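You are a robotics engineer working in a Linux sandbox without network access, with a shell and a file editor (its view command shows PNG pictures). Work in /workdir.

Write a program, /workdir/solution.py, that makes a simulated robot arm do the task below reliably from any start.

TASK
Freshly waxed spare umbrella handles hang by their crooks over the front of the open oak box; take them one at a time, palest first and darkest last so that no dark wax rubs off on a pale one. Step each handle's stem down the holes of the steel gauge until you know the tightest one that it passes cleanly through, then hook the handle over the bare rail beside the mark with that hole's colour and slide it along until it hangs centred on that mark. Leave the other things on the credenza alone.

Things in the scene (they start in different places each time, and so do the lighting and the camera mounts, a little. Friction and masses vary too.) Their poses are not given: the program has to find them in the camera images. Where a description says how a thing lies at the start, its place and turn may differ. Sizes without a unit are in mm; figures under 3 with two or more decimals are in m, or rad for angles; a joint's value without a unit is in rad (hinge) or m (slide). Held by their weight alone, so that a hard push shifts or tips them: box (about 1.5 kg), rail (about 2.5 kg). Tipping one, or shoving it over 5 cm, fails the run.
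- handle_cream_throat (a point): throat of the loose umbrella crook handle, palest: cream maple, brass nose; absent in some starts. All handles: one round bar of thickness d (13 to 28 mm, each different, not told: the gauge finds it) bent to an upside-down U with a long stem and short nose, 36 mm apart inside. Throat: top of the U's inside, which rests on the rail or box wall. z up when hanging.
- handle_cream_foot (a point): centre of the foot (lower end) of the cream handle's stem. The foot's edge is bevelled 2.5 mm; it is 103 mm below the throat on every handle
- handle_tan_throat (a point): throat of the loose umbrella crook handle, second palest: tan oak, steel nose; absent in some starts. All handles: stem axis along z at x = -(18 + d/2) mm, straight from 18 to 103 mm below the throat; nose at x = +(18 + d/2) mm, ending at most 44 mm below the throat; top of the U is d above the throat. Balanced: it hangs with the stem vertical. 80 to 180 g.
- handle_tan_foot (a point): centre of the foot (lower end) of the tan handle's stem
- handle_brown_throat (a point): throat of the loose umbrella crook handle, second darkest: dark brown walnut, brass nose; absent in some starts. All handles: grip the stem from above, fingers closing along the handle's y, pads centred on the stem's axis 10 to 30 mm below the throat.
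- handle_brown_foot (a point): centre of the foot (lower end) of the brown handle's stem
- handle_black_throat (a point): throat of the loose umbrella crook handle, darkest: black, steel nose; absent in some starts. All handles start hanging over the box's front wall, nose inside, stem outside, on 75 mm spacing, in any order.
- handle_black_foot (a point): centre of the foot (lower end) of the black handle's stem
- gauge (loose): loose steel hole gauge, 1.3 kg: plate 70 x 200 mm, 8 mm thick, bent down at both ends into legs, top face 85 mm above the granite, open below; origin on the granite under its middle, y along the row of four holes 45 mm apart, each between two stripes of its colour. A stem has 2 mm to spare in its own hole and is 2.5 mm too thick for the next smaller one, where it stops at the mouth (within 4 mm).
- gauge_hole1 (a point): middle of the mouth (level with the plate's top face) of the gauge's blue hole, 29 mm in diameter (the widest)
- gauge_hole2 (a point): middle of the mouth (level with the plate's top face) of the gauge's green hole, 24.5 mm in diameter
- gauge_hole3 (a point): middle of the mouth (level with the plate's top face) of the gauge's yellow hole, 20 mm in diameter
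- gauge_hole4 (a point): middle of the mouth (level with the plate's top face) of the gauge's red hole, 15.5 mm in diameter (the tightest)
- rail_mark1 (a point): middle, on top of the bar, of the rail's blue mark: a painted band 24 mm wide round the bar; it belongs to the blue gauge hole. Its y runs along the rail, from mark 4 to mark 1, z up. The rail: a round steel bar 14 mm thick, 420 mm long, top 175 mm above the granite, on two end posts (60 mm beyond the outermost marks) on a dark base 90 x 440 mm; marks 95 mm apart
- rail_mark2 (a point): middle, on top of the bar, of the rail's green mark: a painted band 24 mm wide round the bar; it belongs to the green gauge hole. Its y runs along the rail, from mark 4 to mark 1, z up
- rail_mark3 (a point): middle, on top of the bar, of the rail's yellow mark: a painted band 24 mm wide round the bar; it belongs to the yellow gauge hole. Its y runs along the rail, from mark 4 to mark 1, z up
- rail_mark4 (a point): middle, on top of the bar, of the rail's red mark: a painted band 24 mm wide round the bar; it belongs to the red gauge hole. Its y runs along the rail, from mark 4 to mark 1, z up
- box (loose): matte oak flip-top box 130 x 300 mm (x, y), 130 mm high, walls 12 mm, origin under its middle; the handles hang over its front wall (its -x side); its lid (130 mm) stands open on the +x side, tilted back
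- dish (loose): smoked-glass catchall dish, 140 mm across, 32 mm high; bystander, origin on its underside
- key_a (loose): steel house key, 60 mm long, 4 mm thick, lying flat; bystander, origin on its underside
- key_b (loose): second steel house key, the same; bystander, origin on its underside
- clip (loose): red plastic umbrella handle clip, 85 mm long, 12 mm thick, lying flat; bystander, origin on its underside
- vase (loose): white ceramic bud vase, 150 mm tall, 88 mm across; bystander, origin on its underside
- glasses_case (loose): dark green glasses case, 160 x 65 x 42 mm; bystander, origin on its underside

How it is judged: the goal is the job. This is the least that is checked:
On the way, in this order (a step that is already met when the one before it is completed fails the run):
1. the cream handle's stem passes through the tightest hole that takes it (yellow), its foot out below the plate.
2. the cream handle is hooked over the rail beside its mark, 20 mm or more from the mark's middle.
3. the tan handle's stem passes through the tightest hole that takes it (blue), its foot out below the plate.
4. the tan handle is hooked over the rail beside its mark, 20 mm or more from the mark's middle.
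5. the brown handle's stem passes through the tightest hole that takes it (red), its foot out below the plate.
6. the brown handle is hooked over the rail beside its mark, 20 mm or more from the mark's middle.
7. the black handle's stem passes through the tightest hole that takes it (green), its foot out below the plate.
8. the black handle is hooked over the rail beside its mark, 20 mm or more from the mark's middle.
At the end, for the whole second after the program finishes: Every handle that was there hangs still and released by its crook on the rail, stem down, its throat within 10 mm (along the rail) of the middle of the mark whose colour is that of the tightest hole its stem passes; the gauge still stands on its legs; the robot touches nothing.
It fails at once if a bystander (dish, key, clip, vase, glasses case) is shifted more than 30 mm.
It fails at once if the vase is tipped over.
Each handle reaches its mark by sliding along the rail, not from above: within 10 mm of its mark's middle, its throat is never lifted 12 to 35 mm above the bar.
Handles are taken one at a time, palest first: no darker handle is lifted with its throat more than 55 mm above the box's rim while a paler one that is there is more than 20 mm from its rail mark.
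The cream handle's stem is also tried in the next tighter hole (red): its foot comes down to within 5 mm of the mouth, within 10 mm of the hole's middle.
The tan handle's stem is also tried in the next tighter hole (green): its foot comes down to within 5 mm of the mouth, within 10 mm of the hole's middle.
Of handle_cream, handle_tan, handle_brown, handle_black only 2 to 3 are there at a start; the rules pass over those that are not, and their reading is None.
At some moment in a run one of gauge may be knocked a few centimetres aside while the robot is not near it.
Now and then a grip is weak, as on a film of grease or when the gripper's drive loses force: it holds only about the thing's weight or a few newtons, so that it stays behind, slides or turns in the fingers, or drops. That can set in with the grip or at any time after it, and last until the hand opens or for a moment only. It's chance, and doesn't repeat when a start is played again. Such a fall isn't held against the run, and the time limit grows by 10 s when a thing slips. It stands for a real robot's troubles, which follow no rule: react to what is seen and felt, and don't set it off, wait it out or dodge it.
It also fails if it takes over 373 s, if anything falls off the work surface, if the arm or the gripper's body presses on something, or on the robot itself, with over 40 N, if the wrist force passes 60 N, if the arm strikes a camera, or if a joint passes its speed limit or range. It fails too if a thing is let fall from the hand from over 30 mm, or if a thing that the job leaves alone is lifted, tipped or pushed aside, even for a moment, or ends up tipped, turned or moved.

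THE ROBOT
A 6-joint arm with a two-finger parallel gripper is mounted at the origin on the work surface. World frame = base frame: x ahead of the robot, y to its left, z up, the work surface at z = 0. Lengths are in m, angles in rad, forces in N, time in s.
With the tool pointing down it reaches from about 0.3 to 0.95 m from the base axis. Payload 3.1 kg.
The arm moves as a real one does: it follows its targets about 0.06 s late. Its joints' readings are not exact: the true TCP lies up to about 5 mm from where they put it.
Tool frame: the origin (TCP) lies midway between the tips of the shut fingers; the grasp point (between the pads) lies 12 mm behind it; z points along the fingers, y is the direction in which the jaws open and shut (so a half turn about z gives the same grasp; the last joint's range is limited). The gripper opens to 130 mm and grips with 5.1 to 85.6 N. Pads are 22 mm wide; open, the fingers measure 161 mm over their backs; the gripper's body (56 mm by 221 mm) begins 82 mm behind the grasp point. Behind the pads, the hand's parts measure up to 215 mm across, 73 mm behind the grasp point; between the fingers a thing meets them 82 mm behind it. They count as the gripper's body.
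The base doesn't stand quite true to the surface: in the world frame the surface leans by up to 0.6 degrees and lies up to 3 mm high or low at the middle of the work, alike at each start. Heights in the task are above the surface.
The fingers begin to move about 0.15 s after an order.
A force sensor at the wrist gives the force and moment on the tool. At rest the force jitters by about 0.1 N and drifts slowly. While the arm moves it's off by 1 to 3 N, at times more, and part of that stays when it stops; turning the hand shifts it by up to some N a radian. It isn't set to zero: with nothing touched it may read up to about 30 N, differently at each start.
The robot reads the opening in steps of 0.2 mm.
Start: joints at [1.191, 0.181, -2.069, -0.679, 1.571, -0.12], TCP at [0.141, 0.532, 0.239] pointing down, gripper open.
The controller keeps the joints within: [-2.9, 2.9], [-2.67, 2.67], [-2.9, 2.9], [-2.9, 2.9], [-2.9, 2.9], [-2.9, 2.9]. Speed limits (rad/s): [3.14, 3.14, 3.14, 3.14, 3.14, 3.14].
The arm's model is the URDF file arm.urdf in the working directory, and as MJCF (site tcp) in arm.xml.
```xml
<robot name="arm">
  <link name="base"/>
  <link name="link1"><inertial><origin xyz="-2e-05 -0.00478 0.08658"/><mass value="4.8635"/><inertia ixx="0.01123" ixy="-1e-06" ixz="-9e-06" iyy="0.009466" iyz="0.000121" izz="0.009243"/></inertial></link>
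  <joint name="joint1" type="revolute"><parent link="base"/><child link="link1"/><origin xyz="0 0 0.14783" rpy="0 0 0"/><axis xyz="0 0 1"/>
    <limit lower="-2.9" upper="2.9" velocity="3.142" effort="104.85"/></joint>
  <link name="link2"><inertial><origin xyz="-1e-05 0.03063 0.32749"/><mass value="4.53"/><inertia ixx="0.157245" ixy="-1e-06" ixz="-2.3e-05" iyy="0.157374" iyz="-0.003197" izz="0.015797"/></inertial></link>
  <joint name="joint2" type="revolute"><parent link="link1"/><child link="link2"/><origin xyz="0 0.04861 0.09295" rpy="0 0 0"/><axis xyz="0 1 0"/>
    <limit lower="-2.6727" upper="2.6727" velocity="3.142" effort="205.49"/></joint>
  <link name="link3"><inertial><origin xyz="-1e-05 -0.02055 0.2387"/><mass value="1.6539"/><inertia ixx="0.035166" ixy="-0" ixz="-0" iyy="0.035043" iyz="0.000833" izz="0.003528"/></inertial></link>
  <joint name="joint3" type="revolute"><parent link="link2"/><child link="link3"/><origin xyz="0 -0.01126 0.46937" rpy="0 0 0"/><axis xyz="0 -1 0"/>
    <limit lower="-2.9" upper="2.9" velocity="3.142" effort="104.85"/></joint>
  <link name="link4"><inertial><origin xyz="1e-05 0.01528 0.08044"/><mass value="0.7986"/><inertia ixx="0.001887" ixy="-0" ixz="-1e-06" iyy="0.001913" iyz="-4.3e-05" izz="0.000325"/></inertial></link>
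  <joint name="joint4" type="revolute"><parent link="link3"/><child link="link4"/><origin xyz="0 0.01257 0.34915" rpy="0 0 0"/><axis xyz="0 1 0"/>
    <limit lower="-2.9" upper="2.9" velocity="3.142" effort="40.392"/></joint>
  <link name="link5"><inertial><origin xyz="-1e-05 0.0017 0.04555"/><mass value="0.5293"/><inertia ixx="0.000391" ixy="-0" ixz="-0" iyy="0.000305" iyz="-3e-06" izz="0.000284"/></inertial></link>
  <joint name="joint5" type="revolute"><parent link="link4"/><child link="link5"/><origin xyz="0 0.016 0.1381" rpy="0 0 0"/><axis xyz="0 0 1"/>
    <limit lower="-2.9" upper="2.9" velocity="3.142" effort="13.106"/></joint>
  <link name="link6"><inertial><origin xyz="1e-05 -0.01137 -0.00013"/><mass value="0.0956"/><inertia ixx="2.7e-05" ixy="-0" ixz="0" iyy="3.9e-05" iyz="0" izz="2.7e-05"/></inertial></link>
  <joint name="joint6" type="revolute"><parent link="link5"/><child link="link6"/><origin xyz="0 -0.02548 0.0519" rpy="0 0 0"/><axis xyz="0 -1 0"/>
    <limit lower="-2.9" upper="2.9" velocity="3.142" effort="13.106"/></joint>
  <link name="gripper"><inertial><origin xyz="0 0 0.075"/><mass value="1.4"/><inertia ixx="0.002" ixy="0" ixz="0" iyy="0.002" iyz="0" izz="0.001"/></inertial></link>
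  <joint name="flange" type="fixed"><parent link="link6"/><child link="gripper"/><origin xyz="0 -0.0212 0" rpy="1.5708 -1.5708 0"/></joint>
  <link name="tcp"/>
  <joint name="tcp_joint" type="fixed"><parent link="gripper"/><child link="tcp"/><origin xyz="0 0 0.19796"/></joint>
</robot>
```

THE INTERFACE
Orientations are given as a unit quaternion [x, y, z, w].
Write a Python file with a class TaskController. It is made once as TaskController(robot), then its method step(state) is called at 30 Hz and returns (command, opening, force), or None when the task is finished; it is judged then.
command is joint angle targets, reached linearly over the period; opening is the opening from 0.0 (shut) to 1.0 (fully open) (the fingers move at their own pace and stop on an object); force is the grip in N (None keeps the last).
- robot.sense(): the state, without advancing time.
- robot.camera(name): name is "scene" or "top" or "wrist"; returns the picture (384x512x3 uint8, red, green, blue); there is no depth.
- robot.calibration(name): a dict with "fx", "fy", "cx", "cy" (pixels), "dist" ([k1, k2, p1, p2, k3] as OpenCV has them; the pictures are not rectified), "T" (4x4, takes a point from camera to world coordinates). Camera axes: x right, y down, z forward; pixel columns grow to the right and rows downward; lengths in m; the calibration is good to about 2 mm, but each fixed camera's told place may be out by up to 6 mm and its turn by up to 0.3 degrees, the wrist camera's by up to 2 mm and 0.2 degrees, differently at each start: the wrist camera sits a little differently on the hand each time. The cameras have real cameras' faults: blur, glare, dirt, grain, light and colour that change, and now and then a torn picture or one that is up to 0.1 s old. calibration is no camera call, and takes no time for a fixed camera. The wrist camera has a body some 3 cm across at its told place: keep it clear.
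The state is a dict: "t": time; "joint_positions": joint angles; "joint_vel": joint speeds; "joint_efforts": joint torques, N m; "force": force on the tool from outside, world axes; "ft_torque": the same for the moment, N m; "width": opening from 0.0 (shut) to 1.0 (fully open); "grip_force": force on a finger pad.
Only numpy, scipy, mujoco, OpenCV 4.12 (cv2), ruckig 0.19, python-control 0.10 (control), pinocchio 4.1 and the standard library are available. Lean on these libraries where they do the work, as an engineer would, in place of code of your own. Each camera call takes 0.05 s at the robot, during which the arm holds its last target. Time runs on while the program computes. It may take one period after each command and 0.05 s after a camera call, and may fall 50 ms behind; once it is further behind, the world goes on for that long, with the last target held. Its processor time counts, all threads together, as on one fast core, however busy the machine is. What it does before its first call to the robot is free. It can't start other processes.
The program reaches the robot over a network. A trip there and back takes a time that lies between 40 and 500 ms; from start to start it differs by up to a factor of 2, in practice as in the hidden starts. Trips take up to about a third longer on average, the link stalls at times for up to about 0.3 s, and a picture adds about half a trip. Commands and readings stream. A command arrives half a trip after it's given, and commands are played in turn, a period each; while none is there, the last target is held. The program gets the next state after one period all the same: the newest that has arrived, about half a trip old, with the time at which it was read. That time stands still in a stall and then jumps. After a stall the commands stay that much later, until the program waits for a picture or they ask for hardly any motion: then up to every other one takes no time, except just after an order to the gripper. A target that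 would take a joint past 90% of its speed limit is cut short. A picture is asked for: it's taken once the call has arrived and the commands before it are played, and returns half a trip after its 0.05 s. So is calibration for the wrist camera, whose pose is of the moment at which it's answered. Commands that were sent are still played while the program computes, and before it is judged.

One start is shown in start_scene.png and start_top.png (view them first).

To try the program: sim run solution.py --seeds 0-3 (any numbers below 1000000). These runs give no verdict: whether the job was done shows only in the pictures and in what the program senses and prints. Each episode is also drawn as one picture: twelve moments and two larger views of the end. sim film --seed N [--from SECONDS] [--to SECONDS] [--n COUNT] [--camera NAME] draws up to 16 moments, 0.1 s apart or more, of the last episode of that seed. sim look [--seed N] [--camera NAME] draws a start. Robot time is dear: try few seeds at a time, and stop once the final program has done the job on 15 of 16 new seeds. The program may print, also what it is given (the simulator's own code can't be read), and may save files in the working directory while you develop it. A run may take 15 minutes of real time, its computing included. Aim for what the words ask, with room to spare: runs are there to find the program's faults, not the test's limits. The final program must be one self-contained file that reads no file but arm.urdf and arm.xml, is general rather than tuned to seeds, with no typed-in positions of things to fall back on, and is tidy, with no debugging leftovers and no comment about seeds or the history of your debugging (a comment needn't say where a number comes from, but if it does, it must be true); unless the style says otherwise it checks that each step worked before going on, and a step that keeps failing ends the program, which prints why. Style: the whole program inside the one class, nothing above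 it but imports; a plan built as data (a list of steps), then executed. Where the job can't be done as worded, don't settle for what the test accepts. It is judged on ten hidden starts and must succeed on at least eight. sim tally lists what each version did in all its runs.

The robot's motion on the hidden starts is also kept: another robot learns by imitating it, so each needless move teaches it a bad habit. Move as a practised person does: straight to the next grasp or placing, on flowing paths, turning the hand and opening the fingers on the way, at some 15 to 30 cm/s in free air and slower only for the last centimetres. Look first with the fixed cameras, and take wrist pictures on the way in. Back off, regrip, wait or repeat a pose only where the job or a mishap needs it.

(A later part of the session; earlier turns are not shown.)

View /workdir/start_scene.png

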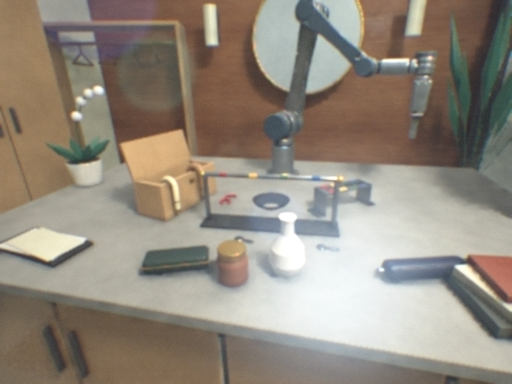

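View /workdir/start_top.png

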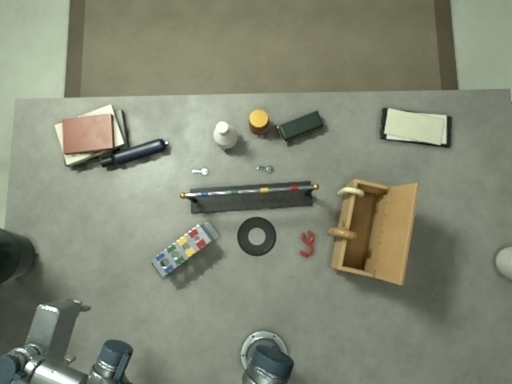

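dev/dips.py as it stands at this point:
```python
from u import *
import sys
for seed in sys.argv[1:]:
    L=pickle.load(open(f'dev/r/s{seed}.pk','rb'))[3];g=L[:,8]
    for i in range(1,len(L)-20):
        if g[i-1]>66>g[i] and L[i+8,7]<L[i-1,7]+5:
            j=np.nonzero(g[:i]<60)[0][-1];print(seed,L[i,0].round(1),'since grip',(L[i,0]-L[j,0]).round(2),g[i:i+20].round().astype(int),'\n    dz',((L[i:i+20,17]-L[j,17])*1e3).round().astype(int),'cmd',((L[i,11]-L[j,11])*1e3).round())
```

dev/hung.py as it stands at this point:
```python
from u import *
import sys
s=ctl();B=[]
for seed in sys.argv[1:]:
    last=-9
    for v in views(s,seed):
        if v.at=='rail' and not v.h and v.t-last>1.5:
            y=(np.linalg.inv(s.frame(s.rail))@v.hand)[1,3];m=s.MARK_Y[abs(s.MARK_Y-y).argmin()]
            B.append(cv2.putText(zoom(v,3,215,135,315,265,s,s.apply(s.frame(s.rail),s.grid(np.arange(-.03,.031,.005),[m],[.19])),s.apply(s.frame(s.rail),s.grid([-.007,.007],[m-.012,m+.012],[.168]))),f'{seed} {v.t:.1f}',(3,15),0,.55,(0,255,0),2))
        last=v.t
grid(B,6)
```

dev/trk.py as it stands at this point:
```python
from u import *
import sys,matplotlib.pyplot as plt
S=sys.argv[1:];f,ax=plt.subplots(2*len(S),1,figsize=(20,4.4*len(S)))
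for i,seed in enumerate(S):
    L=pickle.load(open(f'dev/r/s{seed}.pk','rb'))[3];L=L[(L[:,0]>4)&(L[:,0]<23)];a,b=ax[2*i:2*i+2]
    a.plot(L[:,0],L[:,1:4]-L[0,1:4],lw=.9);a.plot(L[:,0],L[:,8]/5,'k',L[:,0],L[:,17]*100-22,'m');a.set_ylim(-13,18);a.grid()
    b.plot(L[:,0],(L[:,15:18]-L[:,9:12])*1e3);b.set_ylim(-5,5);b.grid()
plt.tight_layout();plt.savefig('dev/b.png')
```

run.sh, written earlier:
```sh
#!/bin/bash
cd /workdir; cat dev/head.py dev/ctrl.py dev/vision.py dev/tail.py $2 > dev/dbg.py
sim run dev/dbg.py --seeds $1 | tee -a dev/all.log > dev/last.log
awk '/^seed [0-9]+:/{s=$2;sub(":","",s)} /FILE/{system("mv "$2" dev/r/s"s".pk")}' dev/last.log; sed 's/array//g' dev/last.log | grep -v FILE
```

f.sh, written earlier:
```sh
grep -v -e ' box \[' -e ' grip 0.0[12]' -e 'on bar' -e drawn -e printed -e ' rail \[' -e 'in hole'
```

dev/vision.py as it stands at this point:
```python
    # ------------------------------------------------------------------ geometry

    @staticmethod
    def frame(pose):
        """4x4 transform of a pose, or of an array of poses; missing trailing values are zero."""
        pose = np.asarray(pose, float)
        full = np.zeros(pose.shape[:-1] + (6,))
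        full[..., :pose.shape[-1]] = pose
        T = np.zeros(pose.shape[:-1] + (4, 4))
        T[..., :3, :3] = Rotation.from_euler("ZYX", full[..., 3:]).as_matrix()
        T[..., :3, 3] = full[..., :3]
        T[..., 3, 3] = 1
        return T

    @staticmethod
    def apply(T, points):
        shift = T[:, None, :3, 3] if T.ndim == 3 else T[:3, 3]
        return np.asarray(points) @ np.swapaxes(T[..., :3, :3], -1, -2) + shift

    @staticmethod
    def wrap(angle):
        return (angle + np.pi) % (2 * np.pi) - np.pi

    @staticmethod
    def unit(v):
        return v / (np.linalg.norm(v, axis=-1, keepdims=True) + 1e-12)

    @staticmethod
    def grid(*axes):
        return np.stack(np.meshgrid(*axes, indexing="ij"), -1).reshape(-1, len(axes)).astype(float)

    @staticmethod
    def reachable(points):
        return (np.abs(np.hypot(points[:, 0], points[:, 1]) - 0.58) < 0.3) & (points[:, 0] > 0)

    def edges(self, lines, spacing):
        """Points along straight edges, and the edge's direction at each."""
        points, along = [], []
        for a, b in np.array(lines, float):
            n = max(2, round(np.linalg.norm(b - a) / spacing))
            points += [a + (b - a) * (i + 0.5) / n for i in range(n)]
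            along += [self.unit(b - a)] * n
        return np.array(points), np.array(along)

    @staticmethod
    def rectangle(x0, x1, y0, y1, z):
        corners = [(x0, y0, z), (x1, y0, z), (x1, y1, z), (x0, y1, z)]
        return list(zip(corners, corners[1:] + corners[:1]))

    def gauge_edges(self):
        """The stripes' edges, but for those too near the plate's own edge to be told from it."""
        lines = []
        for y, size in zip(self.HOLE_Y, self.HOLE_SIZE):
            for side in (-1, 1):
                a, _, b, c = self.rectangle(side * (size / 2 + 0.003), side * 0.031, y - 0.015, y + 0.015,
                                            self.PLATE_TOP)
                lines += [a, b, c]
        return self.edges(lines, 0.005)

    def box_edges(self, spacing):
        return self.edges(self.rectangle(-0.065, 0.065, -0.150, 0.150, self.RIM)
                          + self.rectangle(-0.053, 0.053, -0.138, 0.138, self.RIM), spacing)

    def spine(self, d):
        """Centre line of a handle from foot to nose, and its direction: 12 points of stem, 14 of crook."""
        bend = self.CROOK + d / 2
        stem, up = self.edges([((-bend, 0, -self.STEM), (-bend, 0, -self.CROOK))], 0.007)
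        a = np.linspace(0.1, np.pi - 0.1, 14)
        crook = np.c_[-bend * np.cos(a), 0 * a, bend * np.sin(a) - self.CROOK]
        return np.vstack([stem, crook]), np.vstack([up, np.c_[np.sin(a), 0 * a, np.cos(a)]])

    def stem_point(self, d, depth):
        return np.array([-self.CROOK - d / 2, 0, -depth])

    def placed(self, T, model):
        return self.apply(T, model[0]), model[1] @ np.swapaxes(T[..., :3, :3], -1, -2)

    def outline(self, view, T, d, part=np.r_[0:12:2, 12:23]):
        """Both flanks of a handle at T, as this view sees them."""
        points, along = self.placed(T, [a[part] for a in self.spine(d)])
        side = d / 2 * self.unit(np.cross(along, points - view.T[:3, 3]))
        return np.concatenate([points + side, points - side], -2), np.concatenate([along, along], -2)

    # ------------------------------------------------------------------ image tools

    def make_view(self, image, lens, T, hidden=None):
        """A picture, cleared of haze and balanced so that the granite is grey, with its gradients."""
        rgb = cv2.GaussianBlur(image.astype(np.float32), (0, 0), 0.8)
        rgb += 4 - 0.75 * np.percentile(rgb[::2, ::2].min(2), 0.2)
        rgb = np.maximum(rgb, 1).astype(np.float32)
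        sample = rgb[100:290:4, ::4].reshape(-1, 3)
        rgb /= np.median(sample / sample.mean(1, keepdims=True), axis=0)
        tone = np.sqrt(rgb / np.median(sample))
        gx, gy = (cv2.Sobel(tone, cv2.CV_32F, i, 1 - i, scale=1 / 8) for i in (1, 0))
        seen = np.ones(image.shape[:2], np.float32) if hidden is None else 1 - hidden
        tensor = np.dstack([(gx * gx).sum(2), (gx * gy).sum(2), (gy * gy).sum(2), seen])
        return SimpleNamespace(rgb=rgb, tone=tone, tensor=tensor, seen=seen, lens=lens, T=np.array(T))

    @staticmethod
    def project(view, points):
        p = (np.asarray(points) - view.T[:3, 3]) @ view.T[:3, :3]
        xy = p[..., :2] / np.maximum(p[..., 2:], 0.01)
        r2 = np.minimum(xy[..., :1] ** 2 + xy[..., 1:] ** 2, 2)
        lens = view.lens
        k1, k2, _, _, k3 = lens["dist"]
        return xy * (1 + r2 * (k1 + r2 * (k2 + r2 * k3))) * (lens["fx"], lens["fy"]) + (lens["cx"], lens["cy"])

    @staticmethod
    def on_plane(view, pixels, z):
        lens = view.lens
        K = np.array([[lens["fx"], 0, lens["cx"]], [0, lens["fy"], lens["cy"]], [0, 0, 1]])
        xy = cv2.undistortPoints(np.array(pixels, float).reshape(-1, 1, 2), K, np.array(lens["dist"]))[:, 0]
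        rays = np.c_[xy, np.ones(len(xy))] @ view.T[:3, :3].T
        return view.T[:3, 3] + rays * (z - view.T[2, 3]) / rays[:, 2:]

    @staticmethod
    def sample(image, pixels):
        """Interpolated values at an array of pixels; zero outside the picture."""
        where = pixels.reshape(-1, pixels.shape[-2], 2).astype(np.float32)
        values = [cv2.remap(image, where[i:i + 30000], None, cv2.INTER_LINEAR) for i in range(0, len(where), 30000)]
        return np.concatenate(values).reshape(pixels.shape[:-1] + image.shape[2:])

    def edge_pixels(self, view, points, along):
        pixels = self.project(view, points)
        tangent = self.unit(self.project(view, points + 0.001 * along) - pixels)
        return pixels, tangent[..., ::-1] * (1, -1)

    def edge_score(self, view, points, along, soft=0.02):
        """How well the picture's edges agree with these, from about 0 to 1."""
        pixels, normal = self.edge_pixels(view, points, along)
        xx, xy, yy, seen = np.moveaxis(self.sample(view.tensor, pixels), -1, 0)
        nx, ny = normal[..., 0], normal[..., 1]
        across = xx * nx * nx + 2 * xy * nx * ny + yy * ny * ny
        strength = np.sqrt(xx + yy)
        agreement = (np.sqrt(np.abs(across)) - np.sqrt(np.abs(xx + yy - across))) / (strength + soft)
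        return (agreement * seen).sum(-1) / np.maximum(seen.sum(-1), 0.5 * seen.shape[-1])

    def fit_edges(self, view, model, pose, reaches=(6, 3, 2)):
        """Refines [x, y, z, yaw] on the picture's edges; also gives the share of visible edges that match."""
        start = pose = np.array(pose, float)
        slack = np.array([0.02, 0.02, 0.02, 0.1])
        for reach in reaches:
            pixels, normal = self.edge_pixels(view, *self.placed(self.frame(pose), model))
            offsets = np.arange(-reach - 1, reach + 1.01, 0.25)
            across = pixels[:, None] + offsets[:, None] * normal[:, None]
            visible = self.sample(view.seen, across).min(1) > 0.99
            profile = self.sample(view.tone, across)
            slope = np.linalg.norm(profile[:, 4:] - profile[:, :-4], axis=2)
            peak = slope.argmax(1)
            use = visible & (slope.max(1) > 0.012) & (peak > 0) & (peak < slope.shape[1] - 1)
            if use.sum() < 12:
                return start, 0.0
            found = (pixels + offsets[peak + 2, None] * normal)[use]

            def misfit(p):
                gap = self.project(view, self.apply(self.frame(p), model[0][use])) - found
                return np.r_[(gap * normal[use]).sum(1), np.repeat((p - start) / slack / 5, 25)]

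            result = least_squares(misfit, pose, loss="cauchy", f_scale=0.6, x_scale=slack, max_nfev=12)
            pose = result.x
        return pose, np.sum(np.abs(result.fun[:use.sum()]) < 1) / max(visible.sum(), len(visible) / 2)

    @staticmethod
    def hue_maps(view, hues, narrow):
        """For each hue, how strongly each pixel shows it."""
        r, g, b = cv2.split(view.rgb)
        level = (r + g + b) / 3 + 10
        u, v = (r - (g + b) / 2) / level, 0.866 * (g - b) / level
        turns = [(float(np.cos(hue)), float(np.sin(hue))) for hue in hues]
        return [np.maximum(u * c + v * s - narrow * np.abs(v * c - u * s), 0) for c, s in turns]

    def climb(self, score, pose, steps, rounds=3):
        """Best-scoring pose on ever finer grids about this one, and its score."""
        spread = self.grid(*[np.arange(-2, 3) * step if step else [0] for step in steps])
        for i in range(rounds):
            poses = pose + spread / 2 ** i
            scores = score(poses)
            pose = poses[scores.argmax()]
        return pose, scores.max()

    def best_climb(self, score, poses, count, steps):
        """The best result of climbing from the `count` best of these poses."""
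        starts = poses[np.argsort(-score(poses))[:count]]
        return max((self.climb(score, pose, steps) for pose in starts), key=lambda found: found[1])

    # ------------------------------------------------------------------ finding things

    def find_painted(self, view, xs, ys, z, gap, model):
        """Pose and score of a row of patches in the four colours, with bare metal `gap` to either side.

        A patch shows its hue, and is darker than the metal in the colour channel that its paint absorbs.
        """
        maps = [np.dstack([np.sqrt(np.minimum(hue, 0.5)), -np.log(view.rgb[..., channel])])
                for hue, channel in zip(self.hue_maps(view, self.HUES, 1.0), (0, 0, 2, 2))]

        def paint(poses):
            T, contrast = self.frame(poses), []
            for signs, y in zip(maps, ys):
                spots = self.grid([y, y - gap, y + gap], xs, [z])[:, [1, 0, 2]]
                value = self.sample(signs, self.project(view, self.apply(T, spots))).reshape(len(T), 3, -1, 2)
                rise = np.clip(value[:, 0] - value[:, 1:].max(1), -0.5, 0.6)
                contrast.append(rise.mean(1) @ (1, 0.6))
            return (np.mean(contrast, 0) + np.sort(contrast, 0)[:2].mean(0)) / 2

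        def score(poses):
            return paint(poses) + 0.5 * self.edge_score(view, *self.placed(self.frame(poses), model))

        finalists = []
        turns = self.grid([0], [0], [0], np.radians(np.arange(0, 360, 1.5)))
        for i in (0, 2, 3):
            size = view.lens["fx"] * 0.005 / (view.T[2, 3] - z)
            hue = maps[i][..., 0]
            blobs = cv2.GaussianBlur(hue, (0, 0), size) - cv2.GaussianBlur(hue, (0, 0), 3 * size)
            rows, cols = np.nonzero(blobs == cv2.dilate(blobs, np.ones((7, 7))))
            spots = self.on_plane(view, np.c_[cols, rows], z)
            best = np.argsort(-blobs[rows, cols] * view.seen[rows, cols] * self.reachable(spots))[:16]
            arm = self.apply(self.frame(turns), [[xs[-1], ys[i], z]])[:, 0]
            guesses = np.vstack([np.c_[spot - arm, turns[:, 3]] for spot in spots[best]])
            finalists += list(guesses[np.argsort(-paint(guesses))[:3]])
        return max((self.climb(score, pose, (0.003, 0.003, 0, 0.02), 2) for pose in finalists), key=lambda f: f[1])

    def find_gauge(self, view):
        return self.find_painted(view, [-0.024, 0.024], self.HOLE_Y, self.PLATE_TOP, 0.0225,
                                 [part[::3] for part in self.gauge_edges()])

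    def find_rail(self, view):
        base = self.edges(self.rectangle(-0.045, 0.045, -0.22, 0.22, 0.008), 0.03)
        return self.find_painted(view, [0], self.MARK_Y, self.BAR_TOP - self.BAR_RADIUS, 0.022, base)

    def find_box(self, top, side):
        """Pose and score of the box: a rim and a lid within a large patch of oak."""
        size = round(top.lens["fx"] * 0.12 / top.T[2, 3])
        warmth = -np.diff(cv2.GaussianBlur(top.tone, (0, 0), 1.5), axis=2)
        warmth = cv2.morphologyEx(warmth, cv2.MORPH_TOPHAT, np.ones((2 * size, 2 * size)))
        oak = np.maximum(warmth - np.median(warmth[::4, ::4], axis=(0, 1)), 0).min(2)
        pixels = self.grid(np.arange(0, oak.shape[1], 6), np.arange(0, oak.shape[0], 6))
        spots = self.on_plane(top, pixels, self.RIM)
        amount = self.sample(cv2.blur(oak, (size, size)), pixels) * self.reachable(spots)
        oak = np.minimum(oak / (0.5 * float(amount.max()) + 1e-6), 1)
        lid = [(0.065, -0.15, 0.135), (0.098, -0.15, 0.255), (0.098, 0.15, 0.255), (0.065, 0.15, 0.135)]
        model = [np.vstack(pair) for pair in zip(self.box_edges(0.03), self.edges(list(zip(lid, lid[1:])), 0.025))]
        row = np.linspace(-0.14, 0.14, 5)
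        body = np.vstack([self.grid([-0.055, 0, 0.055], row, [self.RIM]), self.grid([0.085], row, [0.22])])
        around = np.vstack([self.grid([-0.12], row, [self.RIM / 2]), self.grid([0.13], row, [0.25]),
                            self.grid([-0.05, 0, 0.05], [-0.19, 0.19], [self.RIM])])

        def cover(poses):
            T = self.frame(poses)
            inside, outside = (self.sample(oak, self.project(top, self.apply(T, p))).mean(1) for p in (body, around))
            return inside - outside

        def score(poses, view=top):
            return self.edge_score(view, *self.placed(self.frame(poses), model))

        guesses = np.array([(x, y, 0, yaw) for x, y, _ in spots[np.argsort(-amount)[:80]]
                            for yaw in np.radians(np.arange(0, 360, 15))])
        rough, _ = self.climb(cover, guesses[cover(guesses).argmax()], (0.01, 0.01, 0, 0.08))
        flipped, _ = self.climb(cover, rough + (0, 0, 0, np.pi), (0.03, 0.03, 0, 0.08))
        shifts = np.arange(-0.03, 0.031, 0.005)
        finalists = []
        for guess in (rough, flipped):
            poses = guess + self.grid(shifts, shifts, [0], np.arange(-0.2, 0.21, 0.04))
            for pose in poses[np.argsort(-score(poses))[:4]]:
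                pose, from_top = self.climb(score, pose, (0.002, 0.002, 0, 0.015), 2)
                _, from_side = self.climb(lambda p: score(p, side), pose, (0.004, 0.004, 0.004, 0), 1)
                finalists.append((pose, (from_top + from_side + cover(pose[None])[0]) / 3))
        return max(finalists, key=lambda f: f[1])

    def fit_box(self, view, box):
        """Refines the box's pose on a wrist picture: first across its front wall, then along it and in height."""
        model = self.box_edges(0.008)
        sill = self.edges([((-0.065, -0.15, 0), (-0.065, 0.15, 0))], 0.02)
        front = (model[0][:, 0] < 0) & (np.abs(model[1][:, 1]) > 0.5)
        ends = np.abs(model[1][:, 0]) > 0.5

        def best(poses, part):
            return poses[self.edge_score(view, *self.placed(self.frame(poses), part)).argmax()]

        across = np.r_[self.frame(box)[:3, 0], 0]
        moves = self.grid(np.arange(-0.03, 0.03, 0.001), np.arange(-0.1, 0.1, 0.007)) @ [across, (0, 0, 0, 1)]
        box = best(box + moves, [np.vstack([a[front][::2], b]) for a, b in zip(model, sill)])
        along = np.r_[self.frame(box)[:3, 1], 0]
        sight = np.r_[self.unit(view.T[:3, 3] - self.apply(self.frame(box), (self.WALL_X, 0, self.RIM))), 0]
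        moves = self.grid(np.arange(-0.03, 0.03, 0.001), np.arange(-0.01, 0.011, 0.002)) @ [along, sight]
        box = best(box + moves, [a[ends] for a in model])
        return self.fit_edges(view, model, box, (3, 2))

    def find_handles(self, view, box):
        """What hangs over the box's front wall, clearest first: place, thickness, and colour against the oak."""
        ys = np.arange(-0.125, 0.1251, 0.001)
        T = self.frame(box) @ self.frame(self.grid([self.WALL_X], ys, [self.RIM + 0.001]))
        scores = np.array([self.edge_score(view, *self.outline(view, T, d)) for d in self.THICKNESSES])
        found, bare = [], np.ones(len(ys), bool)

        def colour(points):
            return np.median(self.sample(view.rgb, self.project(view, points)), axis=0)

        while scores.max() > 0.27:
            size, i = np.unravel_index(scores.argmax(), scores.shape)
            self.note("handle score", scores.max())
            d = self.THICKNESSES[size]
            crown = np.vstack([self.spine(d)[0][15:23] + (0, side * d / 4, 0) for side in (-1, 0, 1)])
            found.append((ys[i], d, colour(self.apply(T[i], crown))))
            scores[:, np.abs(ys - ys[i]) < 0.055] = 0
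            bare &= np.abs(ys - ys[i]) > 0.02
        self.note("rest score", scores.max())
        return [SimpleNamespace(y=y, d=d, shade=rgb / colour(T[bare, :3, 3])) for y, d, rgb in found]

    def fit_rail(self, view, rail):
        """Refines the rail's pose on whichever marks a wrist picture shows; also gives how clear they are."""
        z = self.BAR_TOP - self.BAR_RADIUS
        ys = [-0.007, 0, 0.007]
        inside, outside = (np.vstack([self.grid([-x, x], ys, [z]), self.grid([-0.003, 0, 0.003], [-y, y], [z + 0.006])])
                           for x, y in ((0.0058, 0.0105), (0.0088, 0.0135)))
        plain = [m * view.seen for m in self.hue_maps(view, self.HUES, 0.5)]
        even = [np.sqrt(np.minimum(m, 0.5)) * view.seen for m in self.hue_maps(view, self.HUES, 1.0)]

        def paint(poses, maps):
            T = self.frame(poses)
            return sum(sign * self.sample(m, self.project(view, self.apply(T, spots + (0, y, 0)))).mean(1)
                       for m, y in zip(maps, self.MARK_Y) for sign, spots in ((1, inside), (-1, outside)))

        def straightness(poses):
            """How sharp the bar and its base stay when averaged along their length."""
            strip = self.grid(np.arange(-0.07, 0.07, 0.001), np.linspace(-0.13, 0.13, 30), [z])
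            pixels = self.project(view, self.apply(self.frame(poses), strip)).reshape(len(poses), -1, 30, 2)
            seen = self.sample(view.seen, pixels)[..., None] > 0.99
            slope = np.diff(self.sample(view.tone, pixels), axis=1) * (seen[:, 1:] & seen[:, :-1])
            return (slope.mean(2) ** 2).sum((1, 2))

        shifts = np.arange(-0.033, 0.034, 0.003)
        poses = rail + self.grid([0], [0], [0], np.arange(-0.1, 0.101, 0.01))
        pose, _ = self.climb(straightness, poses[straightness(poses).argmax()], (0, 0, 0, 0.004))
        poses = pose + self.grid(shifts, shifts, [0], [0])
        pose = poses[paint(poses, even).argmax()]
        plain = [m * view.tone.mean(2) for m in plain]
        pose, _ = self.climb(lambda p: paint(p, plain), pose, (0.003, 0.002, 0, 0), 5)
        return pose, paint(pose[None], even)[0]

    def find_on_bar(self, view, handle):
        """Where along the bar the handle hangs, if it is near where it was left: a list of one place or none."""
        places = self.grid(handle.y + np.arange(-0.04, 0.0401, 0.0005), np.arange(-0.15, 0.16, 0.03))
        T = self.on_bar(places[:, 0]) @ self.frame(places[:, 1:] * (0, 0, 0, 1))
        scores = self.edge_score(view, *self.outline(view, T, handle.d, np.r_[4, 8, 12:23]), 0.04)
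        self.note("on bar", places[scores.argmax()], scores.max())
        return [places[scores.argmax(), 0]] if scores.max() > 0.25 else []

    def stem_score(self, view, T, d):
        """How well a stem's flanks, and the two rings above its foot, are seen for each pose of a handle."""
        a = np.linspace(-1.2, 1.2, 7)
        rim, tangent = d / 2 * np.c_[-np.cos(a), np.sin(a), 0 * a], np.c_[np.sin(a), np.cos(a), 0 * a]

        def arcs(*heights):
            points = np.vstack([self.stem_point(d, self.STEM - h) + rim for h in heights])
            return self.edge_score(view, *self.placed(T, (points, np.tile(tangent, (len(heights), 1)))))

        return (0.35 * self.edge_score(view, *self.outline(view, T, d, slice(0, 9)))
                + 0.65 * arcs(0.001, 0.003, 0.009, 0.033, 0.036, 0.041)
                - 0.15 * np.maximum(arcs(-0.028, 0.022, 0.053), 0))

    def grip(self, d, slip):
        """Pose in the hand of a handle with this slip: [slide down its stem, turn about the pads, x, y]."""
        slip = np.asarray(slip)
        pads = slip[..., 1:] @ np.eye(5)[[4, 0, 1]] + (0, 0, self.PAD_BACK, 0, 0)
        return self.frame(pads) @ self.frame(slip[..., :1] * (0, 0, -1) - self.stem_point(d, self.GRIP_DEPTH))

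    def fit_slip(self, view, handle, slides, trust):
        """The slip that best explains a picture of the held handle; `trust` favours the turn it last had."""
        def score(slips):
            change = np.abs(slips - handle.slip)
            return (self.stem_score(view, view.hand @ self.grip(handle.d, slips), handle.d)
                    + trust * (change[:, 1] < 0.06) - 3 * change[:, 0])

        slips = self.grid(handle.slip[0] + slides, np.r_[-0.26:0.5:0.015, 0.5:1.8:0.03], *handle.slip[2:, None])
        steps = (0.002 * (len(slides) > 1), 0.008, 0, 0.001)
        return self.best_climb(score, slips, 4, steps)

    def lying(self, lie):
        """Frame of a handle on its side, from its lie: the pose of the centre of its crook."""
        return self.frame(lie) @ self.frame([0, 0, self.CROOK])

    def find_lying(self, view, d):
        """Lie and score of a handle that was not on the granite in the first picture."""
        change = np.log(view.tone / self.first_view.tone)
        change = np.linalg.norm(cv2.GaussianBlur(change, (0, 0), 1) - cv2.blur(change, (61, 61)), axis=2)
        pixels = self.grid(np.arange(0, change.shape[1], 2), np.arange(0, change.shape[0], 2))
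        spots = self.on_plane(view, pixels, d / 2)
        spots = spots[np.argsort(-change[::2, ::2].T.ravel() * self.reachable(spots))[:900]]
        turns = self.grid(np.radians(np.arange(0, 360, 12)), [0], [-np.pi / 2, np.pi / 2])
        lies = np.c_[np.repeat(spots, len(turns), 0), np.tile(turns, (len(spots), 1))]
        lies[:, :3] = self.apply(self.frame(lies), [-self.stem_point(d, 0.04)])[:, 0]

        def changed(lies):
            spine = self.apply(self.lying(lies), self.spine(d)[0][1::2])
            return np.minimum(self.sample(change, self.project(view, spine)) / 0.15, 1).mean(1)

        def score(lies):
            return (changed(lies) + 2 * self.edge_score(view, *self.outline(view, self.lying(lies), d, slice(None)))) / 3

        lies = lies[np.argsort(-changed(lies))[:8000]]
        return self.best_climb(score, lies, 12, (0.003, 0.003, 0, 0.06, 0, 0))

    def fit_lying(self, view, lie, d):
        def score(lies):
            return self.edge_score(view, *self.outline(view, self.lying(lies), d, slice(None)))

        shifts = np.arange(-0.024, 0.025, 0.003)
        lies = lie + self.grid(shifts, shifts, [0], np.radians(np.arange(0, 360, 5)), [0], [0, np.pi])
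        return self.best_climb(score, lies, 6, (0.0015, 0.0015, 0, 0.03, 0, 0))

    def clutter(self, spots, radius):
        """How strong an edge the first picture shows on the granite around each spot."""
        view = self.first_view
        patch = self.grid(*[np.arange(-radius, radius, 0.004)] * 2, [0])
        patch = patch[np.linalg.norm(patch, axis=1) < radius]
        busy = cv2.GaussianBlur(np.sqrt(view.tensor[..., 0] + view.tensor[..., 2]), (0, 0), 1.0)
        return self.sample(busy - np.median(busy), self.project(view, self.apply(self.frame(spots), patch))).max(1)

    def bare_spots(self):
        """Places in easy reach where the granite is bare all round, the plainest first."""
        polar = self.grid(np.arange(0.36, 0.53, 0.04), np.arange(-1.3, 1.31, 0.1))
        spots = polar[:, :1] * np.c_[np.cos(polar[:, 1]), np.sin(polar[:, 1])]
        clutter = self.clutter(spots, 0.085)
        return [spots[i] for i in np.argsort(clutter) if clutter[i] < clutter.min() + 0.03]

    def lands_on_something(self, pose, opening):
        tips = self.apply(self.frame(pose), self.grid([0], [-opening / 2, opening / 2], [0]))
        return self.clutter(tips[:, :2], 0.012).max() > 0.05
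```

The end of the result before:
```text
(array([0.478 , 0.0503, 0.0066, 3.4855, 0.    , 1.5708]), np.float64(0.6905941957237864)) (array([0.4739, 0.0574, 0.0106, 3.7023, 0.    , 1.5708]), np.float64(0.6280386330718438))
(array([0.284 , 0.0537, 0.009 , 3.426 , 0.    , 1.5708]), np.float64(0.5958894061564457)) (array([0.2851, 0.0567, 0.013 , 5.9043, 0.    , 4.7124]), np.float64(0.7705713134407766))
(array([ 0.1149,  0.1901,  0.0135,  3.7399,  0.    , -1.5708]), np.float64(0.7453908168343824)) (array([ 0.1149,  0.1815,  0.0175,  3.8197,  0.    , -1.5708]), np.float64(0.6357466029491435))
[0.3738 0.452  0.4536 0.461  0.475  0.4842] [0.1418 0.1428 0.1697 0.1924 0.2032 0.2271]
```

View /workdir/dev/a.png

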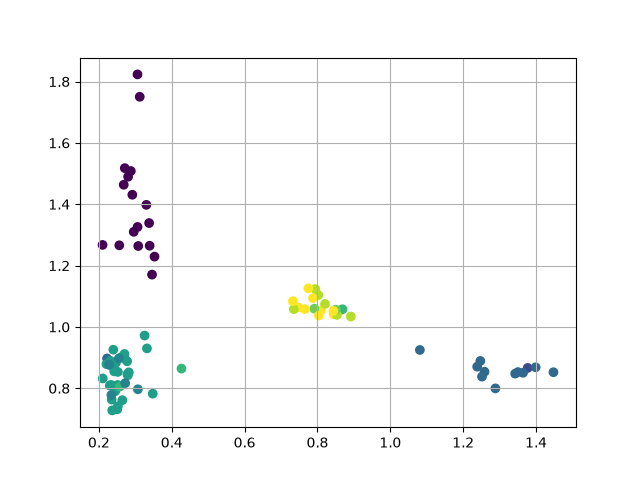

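```bash
cd /workdir; sed -i 's/scores.max() > 0.27:/scores.max() > 0.3:/' dev/vision.py; time dev/run.sh 13,20-22 | sh dev/f.sh | grep -v ' score '; python dev/dips.py 13 20 21 22; python dev/hung.py 13 20 21 22; python dev/trk.py 20 21
```

View /workdir/dev/a.png

View /workdir/dev/b.png

```text
seed 13: ran (49.18 s, 1.51 s of it while the program computed)
  peaks (forces smoothed over 0.04 s; joint_speed as a share of its limit): {'wrist_N': 12.18, 'joint_speed': 0.48}
      0.1 [0.68, 0.54, 0.95]
      4.8 [([-0.109,  0.021,  0.24 ,  0.28 ,  0.34 ]), ([0.11 , 0.018, 1.15 , 1.36 , 1.52 ])]
      10.7 held [0.     0.007  0.     0.0005] 0.5704
      10.7 gauge [0.5255 0.3568 0.0088 0.4778] 0.9615
      12.9 hole 2 False [ -0.1022   0.1787 -11.2082]
      16.0 hole 3 True [ 0.2801 -0.475  -4.0722]
    handle 1: the tightest hole it passes is yellow
      18.4 held [ 0.      0.009  -0.0004  0.    ] 0.6203
      20.8 seat True [ 0.6128 -0.0483  0.948 ]
      24.2 hung 0.0035
      26.1 [([-0.108,  0.021,  0.22 ,  0.25 ,  0.32 ])]
      31.2 held [ 0.     -0.028   0.      0.0013] 0.7159
      31.2 gauge [0.5251 0.3567 0.0086 0.4751] 0.9615
      33.4 hole 1 False [ -0.0121   0.0366 -11.2073]
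      36.5 hole 2 True [ 0.8133  0.8143 -2.8702]
    handle 2: the tightest hole it passes is green
      39.0 held [0.     0.003  0.0014 0.0013] 0.725
      41.5 seat True [0.5066 0.5413 2.0284]
      44.6 hung 0.002
      47.6 still 2.9583 [[ 0  0  2  1  1  1  1  1  1  1]
     [ 0 -4  5 -2  2  4  0  2  2  2]]
    Done: every handle hangs on its mark.
seed 20: ran (53.13 s, 1.7 s of it while the program computed)
  peaks (forces smoothed over 0.04 s; joint_speed as a share of its limit): {'wrist_N': 12.83, 'joint_speed': 0.44}
      0.1 [0.68, 0.83, 1.01]
      5.2 [([-0.04 ,  0.018,  1.14 ,  1.32 ,  1.46 ]), ([0.109, 0.024, 0.85 , 0.81 , 0.77 ])]
      10.6 held [0.     0.107  0.     0.0008] 0.5127
      10.6 slip [0.003  0.093  0.     0.0008] 0.5264
      10.6 gauge [0.5355 0.26   0.0075 3.3483] 0.9712
      14.5 hole 2 False [ -0.0002   0.0136 -21.3906]
      19.0 hole 3 True [ 0.7853  0.8165 -5.3012]
    handle 1: the tightest hole it passes is yellow
      21.7 held [0.0007 0.107  0.     0.0008] 0.6585
      25.5 seat True [ 0.5864 -0.1062  0.4656]
      28.7 hung -0.002
      30.8 [([0.108 , 0.0255, 0.83  , 0.78  , 0.71  ])]
      36.8 held [0.     0.032  0.     0.0005] 0.6651
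      36.8 gauge [0.536  0.2599 0.0086 3.3479] 0.9808
      39.1 hole 0 False [  0.0107  -0.0406 -11.4457]
      42.4 hole 1 True [ 0.8308  0.0654 -4.5646]
    handle 2: the tightest hole it passes is blue
      44.4 held [ 0.      0.006  -0.0017  0.0005] 0.6517
      46.9 seat True [0.6891 0.0805 1.2278]
      50.0 hung 0.0035
      51.5 still 1.5084 [[ 0 -4 -3 -4 -4]
     [ 0  1  1  1  2]]
    Done: every handle hangs on its mark.
seed 21: ran (88.57 s, 1.7 s of it while the program computed)
  peaks (forces smoothed over 0.04 s; joint_speed as a share of its limit): {'wrist_N': 13.92, 'joint_speed': 0.61}
      0.1 [0.64, 0.8, 0.96]
      5.0 [([-0.035 ,  0.0165,  1.21  ,  1.41  ,  1.62  ]), ([-0.108 ,  0.0135,  0.46  ,  0.33  ,  0.33  ]), ([0.109, 0.021, 0.22 , 0.23 , 0.26 ])]
      11.2 held [0.     0.54   0.     0.0003] 0.6406
      11.2 slip [0.     0.54   0.     0.0003] 0.6406
    11.2 s, measure (handle 1): it is not held truly
      13.8 held [ 0.      0.492   0.     -0.0003] 0.599
      13.8 slip [0.0075 0.427  0.     0.0005] 0.6005
      18.9 askew 0.427 [  0.1233  -0.1473 -15.5693]
      22.6 still 1.3416 [[ 0 -2 -2 -3]
     [ 0  0  0  0]]
      28.0 held [ 0.     -0.03    0.      0.0009] 0.6695
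      28.0 gauge [0.5743 0.2839 0.0078 4.1394] 0.9135
      30.3 hole 2 False [ -0.1011   0.1992 -11.3254]
      33.6 hole 3 True [ 0.6263  0.7643 -3.7065]
    handle 1: the tightest hole it passes is yellow
      36.6 held [0.     0.     0.0015 0.    ] 0.692
      39.3 seat True [0.4995 0.0617 0.1913]
      42.7 hung 0.0
      44.7 [([0.11 , 0.021, 0.21 , 0.22 , 0.25 ]), ([-0.109 ,  0.0135,  0.41  ,  0.28  ,  0.25  ])]
      46.3 gauge moved [ 0.5359  0.2339 -0.      4.1403] 0.8257
      50.1 held [ 0.     -0.022   0.      0.0009] 0.566
      50.1 gauge [0.5337 0.2259 0.0082 4.1428] 0.9423
      52.5 hole 3 False [ -0.0166   0.0431 -11.3255]
    handle 2: the tightest hole it passes is red
      56.5 held [0.     0.014  0.0011 0.0003] 0.6472
      59.1 seat True [ 0.5793 -0.4188  1.0356]
      62.5 hung -0.002
      64.3 [([0.109, 0.021, 0.23 , 0.25 , 0.29 ])]
      70.2 held [0.     0.008  0.     0.0004] 0.6606
      70.2 gauge [0.5338 0.2254 0.007  4.1432] 0.9519
      72.5 hole 1 False [ -0.0748   0.2182 -11.2032]
      75.8 hole 2 True [ 0.9202  0.4514 -3.7851]
    handle 3: the tightest hole it passes is green
      78.5 held [ 0.      0.01   -0.0004  0.0009] 0.6546
      81.1 seat True [0.569  0.0849 0.0152]
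      84.4 hung 0.002
      86.9 still 2.5167 [[ 0 -5 -4 -5 -3 -2 -4]
     [ 0 -6 -6 -4 -2 -2 -4]]
    Done: every handle hangs on its mark.
seed 22: ran (46.28 s, 1.29 s of it while the program computed)
  peaks (forces smoothed over 0.04 s; joint_speed as a share of its limit): {'wrist_N': 10.02, 'joint_speed': 0.62}
      0.1 [0.61, 0.92, 1.06]
      5.0 [([0.036 , 0.0165, 1.17  , 1.38  , 1.58  ]), ([0.108 , 0.0135, 0.38  , 0.28  , 0.34  ])]
      10.1 held [ 0.    -0.018  0.     0.001] 0.7944
      10.1 gauge [0.3797 0.2132 0.006  0.7692] 0.9712
      12.4 hole 2 False [ -0.0277   0.0593 -11.3282]
      15.5 hole 3 True [ 0.2214 -0.6787 -3.5912]
    handle 1: the tightest hole it passes is yellow
      17.9 held [ 0.     -0.003   0.0009 -0.0005] 0.7118
      20.4 seat True [0.5352 0.1426 1.2102]
      23.7 hung 0.0
      25.7 [([0.108 , 0.0135, 0.41  , 0.31  , 0.36  ])]
      31.2 held [ 0.     -0.009   0.      0.0005] 0.5335
      31.2 gauge [0.3793 0.214  0.0054 0.7716] 0.9808
      33.6 hole 3 False [  0.0928  -0.3335 -11.0852]
    handle 2: the tightest hole it passes is red
      37.1 held [ 0.     -0.001   0.0005  0.0008] 0.6295
      39.8 seat True [ 0.549  -0.1764 -0.0803]
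      43.0 hung -0.0005
      44.6 still 1.575 [[ 0 -1 -1 -1  0]
     [ 0  2  4  5  5]]
    Done: every handle hangs on its mark.
4 run
20 7.4 since grip 0.2 [52 16  6  5  5  5  5 70 70 70 70 70 70 70 70 70 70 70 70 70] 
    dz [  0   0   0   0   0   1   2   7  11  16  21  30  39  48  55  68  75  85  95 107] cmd 8.0
21 7.4 since grip 0.21 [52 45 45 45 39 39 39 39 39 39 39 39 39 39 39 39 39 39 39 39] 
    dz [ 0  0  0  0  0  0  1  1  1  2  4  8 14 20 27 35 44 53 63 73] cmd 8.0

real	5m19.827s
user	0m0.134s
sys	0m0.040s
```

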